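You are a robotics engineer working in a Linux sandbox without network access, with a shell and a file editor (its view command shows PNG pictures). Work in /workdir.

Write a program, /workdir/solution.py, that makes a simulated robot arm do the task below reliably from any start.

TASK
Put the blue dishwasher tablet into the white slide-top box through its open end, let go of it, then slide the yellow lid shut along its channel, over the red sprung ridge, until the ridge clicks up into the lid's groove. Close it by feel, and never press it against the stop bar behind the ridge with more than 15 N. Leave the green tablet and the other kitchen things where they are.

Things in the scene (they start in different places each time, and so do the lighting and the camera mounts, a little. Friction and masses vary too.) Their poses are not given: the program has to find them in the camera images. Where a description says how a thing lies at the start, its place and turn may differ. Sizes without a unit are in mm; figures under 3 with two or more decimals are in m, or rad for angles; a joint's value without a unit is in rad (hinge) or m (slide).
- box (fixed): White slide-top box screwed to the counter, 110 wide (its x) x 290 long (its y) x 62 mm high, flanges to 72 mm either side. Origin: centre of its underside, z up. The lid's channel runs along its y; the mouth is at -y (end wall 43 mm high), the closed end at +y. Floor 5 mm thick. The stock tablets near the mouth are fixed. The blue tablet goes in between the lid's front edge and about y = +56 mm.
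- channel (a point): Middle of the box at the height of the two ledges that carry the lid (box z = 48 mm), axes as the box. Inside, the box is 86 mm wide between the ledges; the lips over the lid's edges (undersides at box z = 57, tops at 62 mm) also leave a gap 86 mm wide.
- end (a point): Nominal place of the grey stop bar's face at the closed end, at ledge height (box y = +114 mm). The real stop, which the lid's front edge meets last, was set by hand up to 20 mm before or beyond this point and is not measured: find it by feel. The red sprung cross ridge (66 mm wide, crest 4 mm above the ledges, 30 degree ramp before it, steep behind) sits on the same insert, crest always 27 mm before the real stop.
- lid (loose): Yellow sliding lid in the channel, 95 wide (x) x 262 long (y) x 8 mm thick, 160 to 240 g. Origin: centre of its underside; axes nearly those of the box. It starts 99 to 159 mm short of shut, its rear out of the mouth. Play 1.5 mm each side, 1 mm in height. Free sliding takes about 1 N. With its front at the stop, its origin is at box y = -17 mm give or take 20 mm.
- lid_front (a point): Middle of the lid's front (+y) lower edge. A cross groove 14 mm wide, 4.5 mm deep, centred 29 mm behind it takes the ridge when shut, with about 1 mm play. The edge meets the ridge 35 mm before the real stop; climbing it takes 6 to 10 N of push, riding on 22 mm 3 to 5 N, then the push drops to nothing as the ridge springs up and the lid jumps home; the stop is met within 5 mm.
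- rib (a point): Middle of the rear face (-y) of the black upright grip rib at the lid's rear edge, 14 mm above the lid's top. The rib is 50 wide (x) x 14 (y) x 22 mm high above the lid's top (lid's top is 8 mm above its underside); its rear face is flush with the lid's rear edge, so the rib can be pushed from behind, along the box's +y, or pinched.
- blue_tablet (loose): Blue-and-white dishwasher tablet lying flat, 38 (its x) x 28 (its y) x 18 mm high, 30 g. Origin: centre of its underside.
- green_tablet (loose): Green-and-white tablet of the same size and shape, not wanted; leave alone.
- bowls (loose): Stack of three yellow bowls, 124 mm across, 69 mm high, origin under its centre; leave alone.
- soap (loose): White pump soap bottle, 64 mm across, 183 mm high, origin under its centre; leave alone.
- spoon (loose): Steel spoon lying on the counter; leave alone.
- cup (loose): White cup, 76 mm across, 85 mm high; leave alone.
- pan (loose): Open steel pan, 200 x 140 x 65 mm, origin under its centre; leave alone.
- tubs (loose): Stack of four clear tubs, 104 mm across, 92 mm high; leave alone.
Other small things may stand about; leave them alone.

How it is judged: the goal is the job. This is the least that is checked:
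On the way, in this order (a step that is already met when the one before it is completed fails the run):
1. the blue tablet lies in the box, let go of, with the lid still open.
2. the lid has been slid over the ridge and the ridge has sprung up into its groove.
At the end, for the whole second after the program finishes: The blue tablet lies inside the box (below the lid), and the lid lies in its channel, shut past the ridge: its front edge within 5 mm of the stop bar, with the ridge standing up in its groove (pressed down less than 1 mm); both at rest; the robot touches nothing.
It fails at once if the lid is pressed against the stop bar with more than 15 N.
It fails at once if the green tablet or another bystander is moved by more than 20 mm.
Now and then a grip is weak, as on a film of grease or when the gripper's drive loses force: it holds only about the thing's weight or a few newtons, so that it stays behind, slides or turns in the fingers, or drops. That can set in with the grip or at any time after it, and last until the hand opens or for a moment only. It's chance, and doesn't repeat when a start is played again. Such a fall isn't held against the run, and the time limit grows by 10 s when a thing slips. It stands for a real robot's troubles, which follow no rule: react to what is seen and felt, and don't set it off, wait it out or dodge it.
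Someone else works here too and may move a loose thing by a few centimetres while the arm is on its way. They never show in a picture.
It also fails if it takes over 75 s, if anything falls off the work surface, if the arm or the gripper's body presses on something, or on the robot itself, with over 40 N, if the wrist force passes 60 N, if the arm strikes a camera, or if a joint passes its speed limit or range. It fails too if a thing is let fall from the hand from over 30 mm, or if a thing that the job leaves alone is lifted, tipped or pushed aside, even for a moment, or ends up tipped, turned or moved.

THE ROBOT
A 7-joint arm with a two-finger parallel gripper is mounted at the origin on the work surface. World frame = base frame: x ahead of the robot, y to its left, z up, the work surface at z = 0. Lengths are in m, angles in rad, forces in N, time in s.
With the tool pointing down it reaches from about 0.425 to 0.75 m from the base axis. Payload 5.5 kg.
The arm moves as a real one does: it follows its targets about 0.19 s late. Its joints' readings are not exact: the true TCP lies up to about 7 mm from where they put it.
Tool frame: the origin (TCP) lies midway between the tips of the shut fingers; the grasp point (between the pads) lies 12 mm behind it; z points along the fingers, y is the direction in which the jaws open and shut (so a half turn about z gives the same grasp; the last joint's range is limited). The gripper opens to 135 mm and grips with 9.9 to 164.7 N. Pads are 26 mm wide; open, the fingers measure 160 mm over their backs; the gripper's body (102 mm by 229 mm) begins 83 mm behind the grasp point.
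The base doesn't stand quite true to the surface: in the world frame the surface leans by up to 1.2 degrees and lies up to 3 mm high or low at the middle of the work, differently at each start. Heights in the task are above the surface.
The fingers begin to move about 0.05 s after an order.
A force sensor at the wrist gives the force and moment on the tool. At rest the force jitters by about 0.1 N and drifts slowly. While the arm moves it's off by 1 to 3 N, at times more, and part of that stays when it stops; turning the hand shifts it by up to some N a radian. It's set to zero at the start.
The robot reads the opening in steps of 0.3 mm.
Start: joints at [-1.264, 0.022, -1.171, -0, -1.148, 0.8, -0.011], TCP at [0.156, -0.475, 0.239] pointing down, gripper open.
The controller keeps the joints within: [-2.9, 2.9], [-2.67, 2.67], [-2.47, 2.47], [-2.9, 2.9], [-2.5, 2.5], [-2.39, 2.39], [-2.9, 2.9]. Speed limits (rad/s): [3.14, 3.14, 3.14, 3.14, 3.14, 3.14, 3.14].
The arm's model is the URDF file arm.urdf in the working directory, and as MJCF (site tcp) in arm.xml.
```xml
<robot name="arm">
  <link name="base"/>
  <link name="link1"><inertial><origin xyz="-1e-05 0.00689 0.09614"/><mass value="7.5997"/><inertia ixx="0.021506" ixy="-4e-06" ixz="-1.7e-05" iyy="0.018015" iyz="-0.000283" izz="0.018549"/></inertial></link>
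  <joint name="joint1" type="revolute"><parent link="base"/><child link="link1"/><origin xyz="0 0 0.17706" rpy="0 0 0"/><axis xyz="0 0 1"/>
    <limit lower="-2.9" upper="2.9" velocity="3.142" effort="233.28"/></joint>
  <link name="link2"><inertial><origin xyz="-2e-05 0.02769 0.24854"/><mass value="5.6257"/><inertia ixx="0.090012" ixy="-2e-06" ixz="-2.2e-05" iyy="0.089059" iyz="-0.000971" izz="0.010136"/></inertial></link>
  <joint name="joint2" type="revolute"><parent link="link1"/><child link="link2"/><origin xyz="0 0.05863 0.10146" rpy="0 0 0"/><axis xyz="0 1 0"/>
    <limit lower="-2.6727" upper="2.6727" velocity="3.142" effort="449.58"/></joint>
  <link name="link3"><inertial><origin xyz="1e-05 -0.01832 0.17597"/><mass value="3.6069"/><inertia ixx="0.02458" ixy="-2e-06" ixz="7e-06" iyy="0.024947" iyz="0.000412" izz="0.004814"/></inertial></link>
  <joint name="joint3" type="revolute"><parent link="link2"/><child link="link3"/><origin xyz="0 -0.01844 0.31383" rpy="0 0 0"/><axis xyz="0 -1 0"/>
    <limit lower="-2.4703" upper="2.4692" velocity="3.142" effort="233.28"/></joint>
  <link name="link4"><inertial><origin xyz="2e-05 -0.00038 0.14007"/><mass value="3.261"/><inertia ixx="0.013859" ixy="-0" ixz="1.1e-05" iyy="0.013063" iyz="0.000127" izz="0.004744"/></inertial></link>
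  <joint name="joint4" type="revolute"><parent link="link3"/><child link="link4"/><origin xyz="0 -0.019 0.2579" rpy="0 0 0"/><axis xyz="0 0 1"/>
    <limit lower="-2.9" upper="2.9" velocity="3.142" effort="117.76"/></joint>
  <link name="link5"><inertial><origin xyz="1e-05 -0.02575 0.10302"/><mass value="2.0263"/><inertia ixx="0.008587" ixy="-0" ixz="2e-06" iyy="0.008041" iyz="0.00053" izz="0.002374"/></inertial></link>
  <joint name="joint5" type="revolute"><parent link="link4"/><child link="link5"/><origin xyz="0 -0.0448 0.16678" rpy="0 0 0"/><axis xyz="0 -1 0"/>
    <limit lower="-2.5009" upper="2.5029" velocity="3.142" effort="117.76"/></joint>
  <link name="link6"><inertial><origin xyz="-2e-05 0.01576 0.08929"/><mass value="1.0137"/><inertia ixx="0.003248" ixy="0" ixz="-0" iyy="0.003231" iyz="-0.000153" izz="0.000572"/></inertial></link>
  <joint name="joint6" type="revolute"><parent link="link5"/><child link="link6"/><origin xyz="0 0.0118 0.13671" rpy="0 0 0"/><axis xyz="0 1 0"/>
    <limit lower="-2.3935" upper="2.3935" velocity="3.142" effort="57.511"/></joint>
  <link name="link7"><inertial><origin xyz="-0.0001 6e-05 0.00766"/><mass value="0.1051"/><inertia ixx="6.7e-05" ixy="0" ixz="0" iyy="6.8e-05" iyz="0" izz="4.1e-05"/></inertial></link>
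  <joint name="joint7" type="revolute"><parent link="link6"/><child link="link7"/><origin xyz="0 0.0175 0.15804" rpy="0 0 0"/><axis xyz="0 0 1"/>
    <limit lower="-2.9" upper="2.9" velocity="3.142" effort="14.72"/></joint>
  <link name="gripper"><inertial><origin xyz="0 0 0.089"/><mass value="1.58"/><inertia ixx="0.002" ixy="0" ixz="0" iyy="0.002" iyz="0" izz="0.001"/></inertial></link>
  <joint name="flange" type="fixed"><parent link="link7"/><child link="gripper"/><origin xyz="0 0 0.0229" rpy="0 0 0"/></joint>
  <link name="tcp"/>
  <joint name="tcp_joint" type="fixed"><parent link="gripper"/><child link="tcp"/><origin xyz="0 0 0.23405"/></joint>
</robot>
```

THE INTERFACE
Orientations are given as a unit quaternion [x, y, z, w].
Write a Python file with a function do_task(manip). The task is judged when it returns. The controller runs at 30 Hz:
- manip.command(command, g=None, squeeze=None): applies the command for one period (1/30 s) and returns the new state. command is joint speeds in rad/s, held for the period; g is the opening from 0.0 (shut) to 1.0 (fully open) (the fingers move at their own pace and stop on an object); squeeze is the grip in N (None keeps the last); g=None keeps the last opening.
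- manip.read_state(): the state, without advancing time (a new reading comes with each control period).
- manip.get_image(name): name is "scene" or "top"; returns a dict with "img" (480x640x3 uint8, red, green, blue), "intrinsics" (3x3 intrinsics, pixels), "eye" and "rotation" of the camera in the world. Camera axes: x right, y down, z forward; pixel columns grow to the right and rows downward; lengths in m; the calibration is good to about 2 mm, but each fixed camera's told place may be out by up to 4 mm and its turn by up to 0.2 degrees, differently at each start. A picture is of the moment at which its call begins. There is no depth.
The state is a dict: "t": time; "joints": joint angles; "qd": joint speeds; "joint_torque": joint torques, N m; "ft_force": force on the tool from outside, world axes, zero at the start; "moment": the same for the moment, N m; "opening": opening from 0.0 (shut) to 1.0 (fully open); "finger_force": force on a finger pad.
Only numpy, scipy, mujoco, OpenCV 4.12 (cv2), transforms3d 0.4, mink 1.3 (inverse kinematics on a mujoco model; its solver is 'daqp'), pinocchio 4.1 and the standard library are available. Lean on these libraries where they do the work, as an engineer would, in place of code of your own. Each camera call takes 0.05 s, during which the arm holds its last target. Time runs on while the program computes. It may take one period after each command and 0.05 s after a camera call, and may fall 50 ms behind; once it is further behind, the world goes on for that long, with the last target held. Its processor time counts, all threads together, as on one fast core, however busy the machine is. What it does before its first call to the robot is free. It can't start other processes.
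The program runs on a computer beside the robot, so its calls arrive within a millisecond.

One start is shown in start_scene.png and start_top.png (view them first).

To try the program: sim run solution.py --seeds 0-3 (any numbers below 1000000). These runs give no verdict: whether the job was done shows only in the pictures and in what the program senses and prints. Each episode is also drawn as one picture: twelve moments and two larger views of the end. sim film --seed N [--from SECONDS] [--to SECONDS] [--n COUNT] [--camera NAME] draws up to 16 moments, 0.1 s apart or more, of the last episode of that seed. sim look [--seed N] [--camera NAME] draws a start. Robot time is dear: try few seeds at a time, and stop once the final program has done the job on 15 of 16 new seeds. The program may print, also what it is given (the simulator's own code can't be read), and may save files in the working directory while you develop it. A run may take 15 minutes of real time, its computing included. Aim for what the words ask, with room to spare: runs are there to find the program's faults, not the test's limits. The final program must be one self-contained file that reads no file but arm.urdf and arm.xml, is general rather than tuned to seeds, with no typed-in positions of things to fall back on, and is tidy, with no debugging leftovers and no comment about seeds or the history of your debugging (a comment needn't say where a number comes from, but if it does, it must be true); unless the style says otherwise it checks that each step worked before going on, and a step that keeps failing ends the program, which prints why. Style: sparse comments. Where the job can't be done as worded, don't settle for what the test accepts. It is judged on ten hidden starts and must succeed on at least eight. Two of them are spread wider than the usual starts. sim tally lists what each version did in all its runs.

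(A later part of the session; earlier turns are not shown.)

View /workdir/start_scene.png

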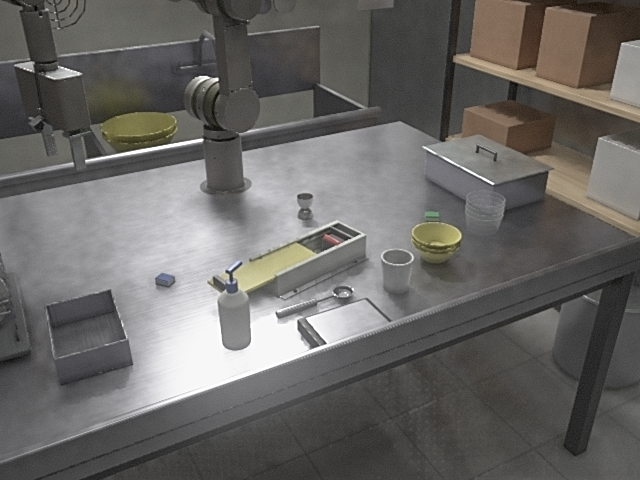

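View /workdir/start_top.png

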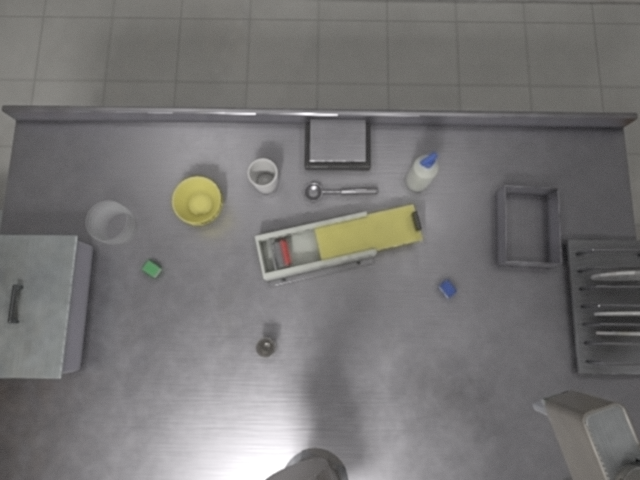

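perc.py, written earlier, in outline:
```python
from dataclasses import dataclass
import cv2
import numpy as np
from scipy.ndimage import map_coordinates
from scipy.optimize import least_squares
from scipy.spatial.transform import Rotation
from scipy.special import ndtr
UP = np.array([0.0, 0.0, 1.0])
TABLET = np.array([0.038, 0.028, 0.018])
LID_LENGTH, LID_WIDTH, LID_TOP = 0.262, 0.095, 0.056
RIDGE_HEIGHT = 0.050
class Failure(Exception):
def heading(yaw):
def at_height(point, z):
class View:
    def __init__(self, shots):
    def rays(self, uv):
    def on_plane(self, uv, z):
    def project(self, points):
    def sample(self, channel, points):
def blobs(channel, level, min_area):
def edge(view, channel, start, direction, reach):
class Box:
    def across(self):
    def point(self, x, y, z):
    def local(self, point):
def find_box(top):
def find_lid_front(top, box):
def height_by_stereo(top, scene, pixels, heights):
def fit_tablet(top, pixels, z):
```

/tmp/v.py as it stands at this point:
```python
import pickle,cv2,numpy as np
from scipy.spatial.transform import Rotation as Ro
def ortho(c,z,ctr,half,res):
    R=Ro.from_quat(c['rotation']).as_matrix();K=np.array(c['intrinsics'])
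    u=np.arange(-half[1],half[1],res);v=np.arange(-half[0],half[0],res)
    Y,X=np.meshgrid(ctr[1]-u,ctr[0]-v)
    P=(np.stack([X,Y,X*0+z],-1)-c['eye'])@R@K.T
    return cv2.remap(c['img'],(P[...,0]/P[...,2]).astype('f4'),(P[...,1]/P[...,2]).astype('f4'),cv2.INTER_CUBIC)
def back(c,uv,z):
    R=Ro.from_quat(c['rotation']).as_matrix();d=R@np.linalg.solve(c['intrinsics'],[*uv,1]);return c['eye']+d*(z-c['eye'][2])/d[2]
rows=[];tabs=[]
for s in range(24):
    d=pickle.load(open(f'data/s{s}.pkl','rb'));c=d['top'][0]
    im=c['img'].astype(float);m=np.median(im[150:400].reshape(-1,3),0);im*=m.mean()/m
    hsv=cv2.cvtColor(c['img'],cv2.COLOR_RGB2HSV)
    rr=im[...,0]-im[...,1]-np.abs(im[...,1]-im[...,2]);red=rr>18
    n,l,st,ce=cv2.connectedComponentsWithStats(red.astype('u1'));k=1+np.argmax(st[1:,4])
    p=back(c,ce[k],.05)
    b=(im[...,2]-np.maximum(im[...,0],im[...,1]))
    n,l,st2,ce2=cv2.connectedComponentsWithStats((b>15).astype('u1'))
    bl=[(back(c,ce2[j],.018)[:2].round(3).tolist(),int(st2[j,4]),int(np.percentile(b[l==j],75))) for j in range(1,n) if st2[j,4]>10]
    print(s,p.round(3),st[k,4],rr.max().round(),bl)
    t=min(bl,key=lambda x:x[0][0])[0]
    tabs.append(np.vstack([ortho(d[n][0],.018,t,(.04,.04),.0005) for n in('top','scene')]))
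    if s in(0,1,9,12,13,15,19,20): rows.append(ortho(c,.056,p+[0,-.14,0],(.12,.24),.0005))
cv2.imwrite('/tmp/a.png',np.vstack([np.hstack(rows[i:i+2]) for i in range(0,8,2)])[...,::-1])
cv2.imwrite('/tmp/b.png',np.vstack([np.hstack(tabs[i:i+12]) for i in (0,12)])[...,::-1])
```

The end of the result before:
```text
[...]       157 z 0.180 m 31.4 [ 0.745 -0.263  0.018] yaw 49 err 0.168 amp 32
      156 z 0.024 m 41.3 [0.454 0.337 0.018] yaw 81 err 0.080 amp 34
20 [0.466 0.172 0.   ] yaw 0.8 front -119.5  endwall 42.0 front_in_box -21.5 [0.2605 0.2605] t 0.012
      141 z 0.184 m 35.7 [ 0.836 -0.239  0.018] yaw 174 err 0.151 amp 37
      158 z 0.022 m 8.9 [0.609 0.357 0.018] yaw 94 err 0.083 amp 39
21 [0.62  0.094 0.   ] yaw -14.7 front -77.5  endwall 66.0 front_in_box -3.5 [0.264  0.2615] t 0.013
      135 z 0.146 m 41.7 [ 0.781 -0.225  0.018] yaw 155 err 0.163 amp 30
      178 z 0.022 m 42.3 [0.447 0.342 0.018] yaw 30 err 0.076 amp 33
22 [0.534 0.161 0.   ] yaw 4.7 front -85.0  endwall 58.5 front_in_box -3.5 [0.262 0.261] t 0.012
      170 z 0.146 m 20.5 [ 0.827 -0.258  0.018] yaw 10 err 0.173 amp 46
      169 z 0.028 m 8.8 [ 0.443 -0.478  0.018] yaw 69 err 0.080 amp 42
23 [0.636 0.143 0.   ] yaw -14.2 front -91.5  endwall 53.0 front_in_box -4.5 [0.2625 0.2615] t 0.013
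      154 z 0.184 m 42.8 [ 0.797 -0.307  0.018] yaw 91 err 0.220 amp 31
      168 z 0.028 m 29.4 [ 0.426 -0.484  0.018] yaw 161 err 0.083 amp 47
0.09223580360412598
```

```bash
cd /workdir; cat > /tmp/k.py <<'E'
import sys;sys.path.insert(0,'/workdir')
from perc import *
import mujoco,mink,pickle,time
m=mujoco.MjModel.from_xml_path('arm.xml')
q0=np.array([-1.264, 0.022, -1.171, -0, -1.148, 0.8, -0.011])
cfg=mink.Configuration(m);cfg.update(q0)
T=cfg.get_transform_frame_to_world('tcp','site');R=T.rotation().as_matrix();p=T.translation();print(R.round(3),p)
ft=mink.FrameTask('tcp','site',1.0,0.5);po=mink.PostureTask(m,np.array([1,1,1,10,1,1,1])*1e-3);po.set_target(q0)
lim=[mink.ConfigurationLimit(m)]
for r in (.3,.35,.4,.45,.55,.65,.75,.8):
  for z in (0,.15):
    cfg.update(q0);d=p[:2]/np.linalg.norm(p[:2]);tg=np.r_[d*r,z]
    ft.set_target(mink.SE3.from_rotation_and_translation(T.rotation(),tg));t0=time.time()
    for i in range(100): cfg.integrate_inplace(mink.solve_ik(cfg,[ft,po],1,'daqp',1e-3,limits=lim),1)
    print(r,z,cfg.q.round(2),np.linalg.norm(cfg.get_transform_frame_to_world('tcp','site').translation()-tg).round(5),round((time.time()-t0)*10,3),'ms')
out=[]
for s in (3,8):
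  d=pickle.load(open(f'data/s{s}.pkl','rb'))
  for n,(x0,y0) in (('scene',(0,50)),('top',(500,320))):
    v=View(d[n]);im=cv2.resize(d[n][0]['img'][y0:y0+160,x0:x0+140],None,fx=5,fy=5,interpolation=cv2.INTER_CUBIC)
    def box(lo,hi,col):
        c=np.array([[x,y,z] for x in (lo[0],hi[0]) for y in (lo[1],hi[1]) for z in (lo[2],hi[2])])
        uv=((v.project(p+c@R.T)-[x0,y0]+.5)*5).astype(int)
        for i in range(8):
            for j in range(i):
                if bin(i^j).count('1')==1: cv2.line(im,tuple(map(int,uv[i])),tuple(map(int,uv[j])),col,1)
    box((-.051,-.1145,-.234),(.051,.1145,-.095),(255,0,0))
    box((-.013,.0675,-.095),(.013,.08,0),(0,255,0));box((-.013,-.08,-.095),(.013,-.0675,0),(0,255,0))
    box((.051,-.025,-.14),(.095,.025,-.095),(0,255,255))
    out.append(im)
cv2.imwrite('/tmp/a.png',np.vstack([np.hstack(out[:2]),np.hstack(out[2:])])[...,::-1])
E
python /tmp/k.py
```

View /tmp/a.png

```text
[[-0.312  0.95   0.   ]
 [ 0.95   0.312 -0.001]
 [-0.001 -0.    -1.   ]] [ 0.15642957 -0.47494154  0.23874852]
0.3 0 [-1.27 -0.51 -2.09  0.   -1.36  0.2  -0.02] 0.0 0.069 ms
0.3 0.15 [-1.27 -0.55 -1.78  0.   -1.43  0.47 -0.02] 0.0 0.064 ms
0.35 0 [-1.27 -0.35 -1.98  0.   -1.27  0.24 -0.02] 0.0 0.069 ms
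0.35 0.15 [-1.27 -0.41 -1.7   0.   -1.35  0.5  -0.02] 0.0 0.069 ms
0.4 0 [-1.27 -0.2  -1.86  0.   -1.19  0.29 -0.01] 0.0 0.068 ms
0.4 0.15 [-1.27 -0.27 -1.6   0.   -1.27  0.54 -0.01] 0.0 0.066 ms
0.45 0 [-1.27 -0.06 -1.74  0.   -1.12  0.34 -0.01] 0.0 0.064 ms
0.45 0.15 [-1.27 -0.13 -1.49  0.   -1.2   0.58 -0.01] 0.0 0.068 ms
0.55 0 [-1.26  0.21 -1.47 -0.   -0.99  0.46 -0.01] 0.0 0.071 ms
0.55 0.15 [-1.26  0.14 -1.24 -0.   -1.06  0.7  -0.01] 0.0 0.065 ms
0.65 0 [-1.26  0.48 -1.16 -0.   -0.87  0.63 -0.01] 0.0 0.065 ms
0.65 0.15 [-1.26  0.43 -0.93 -0.   -0.92  0.86 -0.01] 0.0 0.066 ms
0.75 0 [-1.26  0.79 -0.77 -0.   -0.73  0.85 -0.01] 1e-05 0.064 ms
0.75 0.15 [-1.26  0.77 -0.51 -0.   -0.73  1.13 -0.01] 1e-05 0.064 ms
0.8 0 [-1.26  0.97 -0.52 -0.   -0.62  1.02 -0.01] 1e-05 0.067 ms
0.8 0.15 [-1.26  1.01 -0.22 -0.   -0.53  1.39 -0.01] 2e-05 0.068 ms
```

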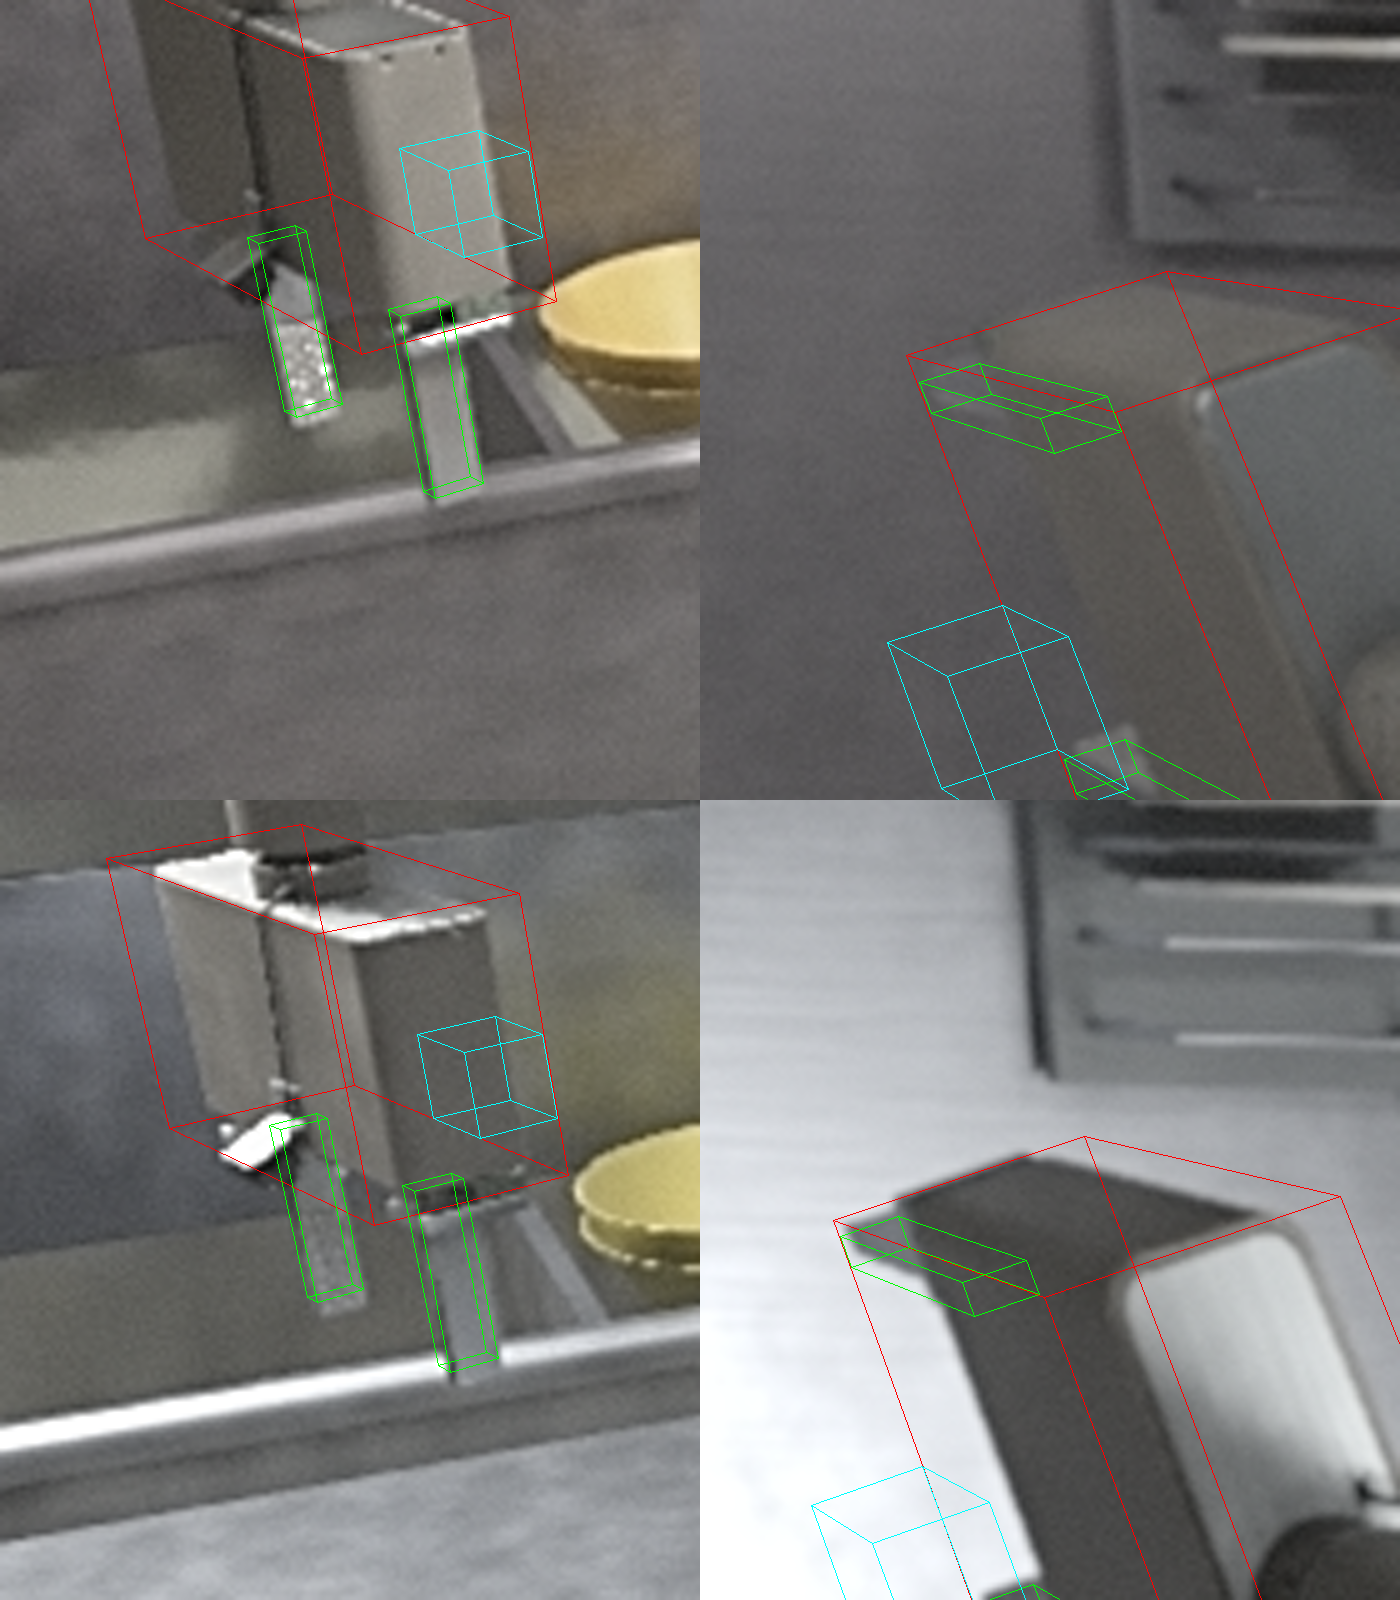

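```bash
cd /workdir; cat perc.py > exp1.py; cat >> exp1.py <<'E'

import mink, mujoco, pickle
DT=1/30
def tool_rotation(yaw):
    y=heading(yaw); return np.column_stack([np.cross(y,-UP),y,-UP])
class Arm:
    def __init__(s,manip):
        s.m=mujoco.MjModel.from_xml_path('arm.xml'); s.manip=manip
        s.cfg=mink.Configuration(s.m); s.seen=mink.Configuration(s.m)
        s.task=mink.FrameTask('tcp','site',1.0,0.5); s.post=mink.PostureTask(s.m,np.array([1,1,1,10,1,1,1])*1e-3)
        s.lim=[mink.ConfigurationLimit(s.m)]
        s.st=manip.read_state(); q=np.array(s.st['joints']); s.cfg.update(q); s.post.set_target(q)
        s.p=s.tcp(); s.yaw=q[0]+np.pi/2-q[6]; s.log=[]; s.tag=''
    def tcp(s):
        s.seen.update(np.array(s.st['joints'])); return s.seen.get_transform_frame_to_world('tcp','site').translation()
    def step(s,p=None,yaw=None,**k):
        if p is not None: s.p=np.array(p)
        if yaw is not None: s.yaw=yaw
        s.task.set_target(mink.SE3.from_rotation_and_translation(mink.SO3.from_matrix(tool_rotation(s.yaw)),s.p))
        q=s.cfg.q.copy()
        for _ in range(3): s.cfg.integrate_inplace(mink.solve_ik(s.cfg,[s.task,s.post],1,'daqp',1e-6,limits=s.lim),1)
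        s.st=s.manip.command((s.cfg.q-q)/DT,**k)
        s.log.append(dict(s.st,p=s.p.copy(),tcp=s.tcp(),qc=s.cfg.q.copy(),tag=s.tag))
    def wait(s,t,**k):
        for _ in range(round(t/DT)): s.step(**k)
    def move(s,p,yaw=None,v=0.25):
        p0,y0=s.p,s.yaw; yaw=y0 if yaw is None else yaw
        n=int(max(np.linalg.norm(p-p0)/v,abs(yaw-y0)/1.0,0.6)/DT)
        for i in range(1,n+1):
            u=i/n;u=u**3*(10-15*u+6*u*u); s.step(p0+(p-p0)*u,y0+(yaw-y0)*u)
    def guard(s,d,v,dist,f,snap=True):
        f0=np.array(s.st['ft_force']);p0=s.p
        while (s.p-p0)@d<dist:
            s.step(s.p+d*v*DT)
            if -(s.st['ft_force']-f0)@d>f: return True
        return False
def do_task(manip):
    a=Arm(manip)
    try: run(a,manip)
    finally: pickle.dump(a.log,open('log.pkl','wb'))
def run(a,manip):
    look=lambda n:View([manip.get_image(n)])
    top=look('top');box=find_box(top)
    c,yaw,_,_=min((fit_tablet(top,px,.018) for px in blobs(top.blue,8,40)),key=lambda r:r[2])
    near=lambda y,ref:ref+(y-ref+np.pi/2)%np.pi-np.pi/2
    a.tag='go';a.step(g=.056/.135,squeeze=20)
    a.move(at_height(c,.11),near(yaw+np.pi/2,0));a.wait(.5)
    a.move(at_height(c,.022),v=.1);a.wait(.6)
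    a.tag='touch';print(a.guard(-UP,.005,.04,4));a.wait(.6);print(a.tcp());z0=a.tcp()[2]
    a.tag='back';a.move(a.p+UP*.004);a.wait(.3)
    a.tag='close';a.wait(1.2,g=0);print(a.st)
    a.tag='carry';a.move(at_height(c,.11),v=.1)
    by=np.arctan2(box.across[1],box.across[0])
    t=box.point(0,box.lid_front+min(.038,(-box.lid_front-.01)/2),.11)
    a.move(t,by);a.move(at_height(t,.075));a.wait(.5)
    a.tag='down';print(a.guard(-UP,.015,.05,4));print(a.guard(-UP,.006,.04,4));a.wait(.5);print(a.tcp());zf=a.tcp()[2]
    a.tag='open';a.move(a.p+UP*.002);a.wait(.8,g=.036/.135)
    a.move(t,v=.06)
    a.tag='torib';r=box.point(0,box.lid_front-.262-.0125-.015,.11)
    a.step(g=0);a.move(r,by+np.pi/2);a.wait(.4)
    top=look('top');print(box.lid_front,find_lid_front(top,box),[box.local(top.on_plane(px.mean(0),.023)) for px in blobs(top.blue,8,40)],box.local(t))
    a.move(at_height(r,zf+.062),v=.05);a.wait(.5)
    a.tag='push';a.guard(box.along,.025,-box.lid_front-.006+.015-.012,6)
    a.tag='ridge';f0=np.mean([l['ft_force'] for l in a.log[-40:]],0);hi=False
    for i in range(600):
        a.step(a.p+box.along*.004*DT);f=-(a.st['ft_force']-f0)@box.along
        hi|=f>3
        if f>12 or hi and f<.7: break
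    a.tag='clicked';a.wait(1)
    a.tag='stop';print(a.guard(box.along,.0015,.008,4));a.wait(.7)
    a.tag='off';a.move(a.p-box.along*.015);a.move(at_height(a.p,.14));a.wait(.3)
E
sim run exp1.py --seeds 0; python -c "import matplotlib; print(matplotlib.__version__)"
```

```text
seed 0: ran (46.93 s)
  peaks (forces smoothed over 0.04 s; joint_speed as a share of its limit): {'wrist_N': 16.54, 'joint_speed': 0.77}
  printed:
    True
    [ 0.54128704 -0.24056339  0.00144481]
    {'t': 11.0167, 'joints': array([-4.26707247e-01,  3.22131433e-01, -1.34833523e+00,  2.40517194e-04,
           -9.35061023e-01,  5.34613203e-01, -1.75351752e-01]), 'qd': array([-1.09962020e-03,  4.20849275e-04, -1.00407343e-03, -8.06485138e-05,
            1.91323765e-03, -7.19523491e-04, -1.12321508e-04]), 'joint_torque': array([  6.8044426 , -37.82402748,  37.17592519,  -9.23695036,
             4.612738  ,  -1.94566661,  -0.91632375]), 'ft_force': array([0.94971379, 6.62402355, 9.00049229]), 'moment': array([ 1.96033458, -0.38889432, -0.05781164]), 'finger_force': 20.47511988759652, 'opening': 0.20704350399526486}
    False
    True
    [0.64116239 0.19983993 0.01133782]
    -0.10550000000000015 -0.10550000000000015 [array([ 0.25059922, -0.44218208,  0.023     ]), array([ 0.00287672, -0.05120063,  0.023     ])] [ 5.14567591e-18 -6.75000000e-02  1.10000000e-01]
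    True
seed 0 drawn, picture: /workdir/pics/film_27_0.png
1 run
Traceback (most recent call last):
  File "<string>", line 1, in <module>
    import matplotlib; print(matplotlib.__version__)
    ^^^^^^^^^^^^^^^^^
ModuleNotFoundError: No module named 'matplotlib'
```

View /workdir/pics/film_27_0.png

```bash
cd /workdir; cat > /tmp/plot.py <<'E'
import cv2,numpy as np
COL=[(0,0,220),(0,150,0),(220,0,0),(0,0,0),(200,0,200)]
def plot(t,panels,tags=None,fn='/tmp/a.png',W=1800,H=260):
    out=[]
    for name,Y in panels:
        Y=np.array(Y,float).reshape(len(t),-1);im=np.full((H,W,3),255,'u1')
        lo,hi=Y.min(),Y.max();hi+=1e-9
        X=(60+(t-t[0])/(t[-1]-t[0])*(W-70)).astype(int)
        fy=lambda y:(H-15-(y-lo)/(hi-lo)*(H-30)).astype(int)
        st=10**np.floor(np.log10((hi-lo)/2.5));st*=(2 if (hi-lo)/st>12 else 1)
        for g in np.arange(np.ceil(lo/st)*st,hi,st):
            y=int(fy(np.array(g)));cv2.line(im,(60,y),(W,y),(225,)*3);cv2.putText(im,'%.4g'%round(g,6),(0,y+4),0,.4,(0,0,0))
        for s in np.arange(np.ceil(t[0]),t[-1]):
            x=int(np.interp(s,t,X));cv2.line(im,(x,0),(x,H),(235,)*3);cv2.putText(im,'%d'%s,(x,H-2),0,.35,(0,0,0))
        if tags is not None:
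            for i in range(1,len(t)):
                if tags[i]!=tags[i-1]: cv2.line(im,(X[i],0),(X[i],H),(0,170,230));cv2.putText(im,tags[i],(X[i],24+(i%3)*10),0,.4,(0,100,200))
        for k in range(Y.shape[1]): cv2.polylines(im,[np.c_[X,fy(Y[:,k])].astype('i4')],False,COL[k%5],1,cv2.LINE_AA)
        cv2.putText(im,name,(65,12),0,.5,(0,0,0));out.append(im)
    cv2.imwrite(fn,np.vstack(out))
E
cat > /tmp/p1.py <<'E'
import sys;sys.path.insert(0,'/tmp')
from plot import *
import pickle
L=pickle.load(open('log.pkl','rb'));g=lambda k:np.array([l[k] for l in L]);t=g('t')
plot(t,[('F',g('ft_force')),('M',g('moment')),('tcp-p mm',np.clip((g('tcp')-g('p'))*1e3,-5,5)),('open mm, ff',np.c_[np.clip(g('opening')*135,0,60),g('finger_force')]),('tcp',g('tcp'))],g('tag'))
al=np.array([np.sin(np.radians(17.4)),np.cos(np.radians(17.4)),0]);k=t>27
plot(t[k],[('Falong,z',np.c_[-g('ft_force')@al,g('ft_force')[:,2]][k]),('tcp-p mm',np.clip((g('tcp')-g('p'))[k]@al*1e3,-2,2)),('s',np.c_[g('tcp')@al,g('p')@al][k]*1e3)],g('tag')[k],fn='/tmp/b.png',H=400)
E
python /tmp/p1.py
```

View /tmp/a.png

View /tmp/b.png

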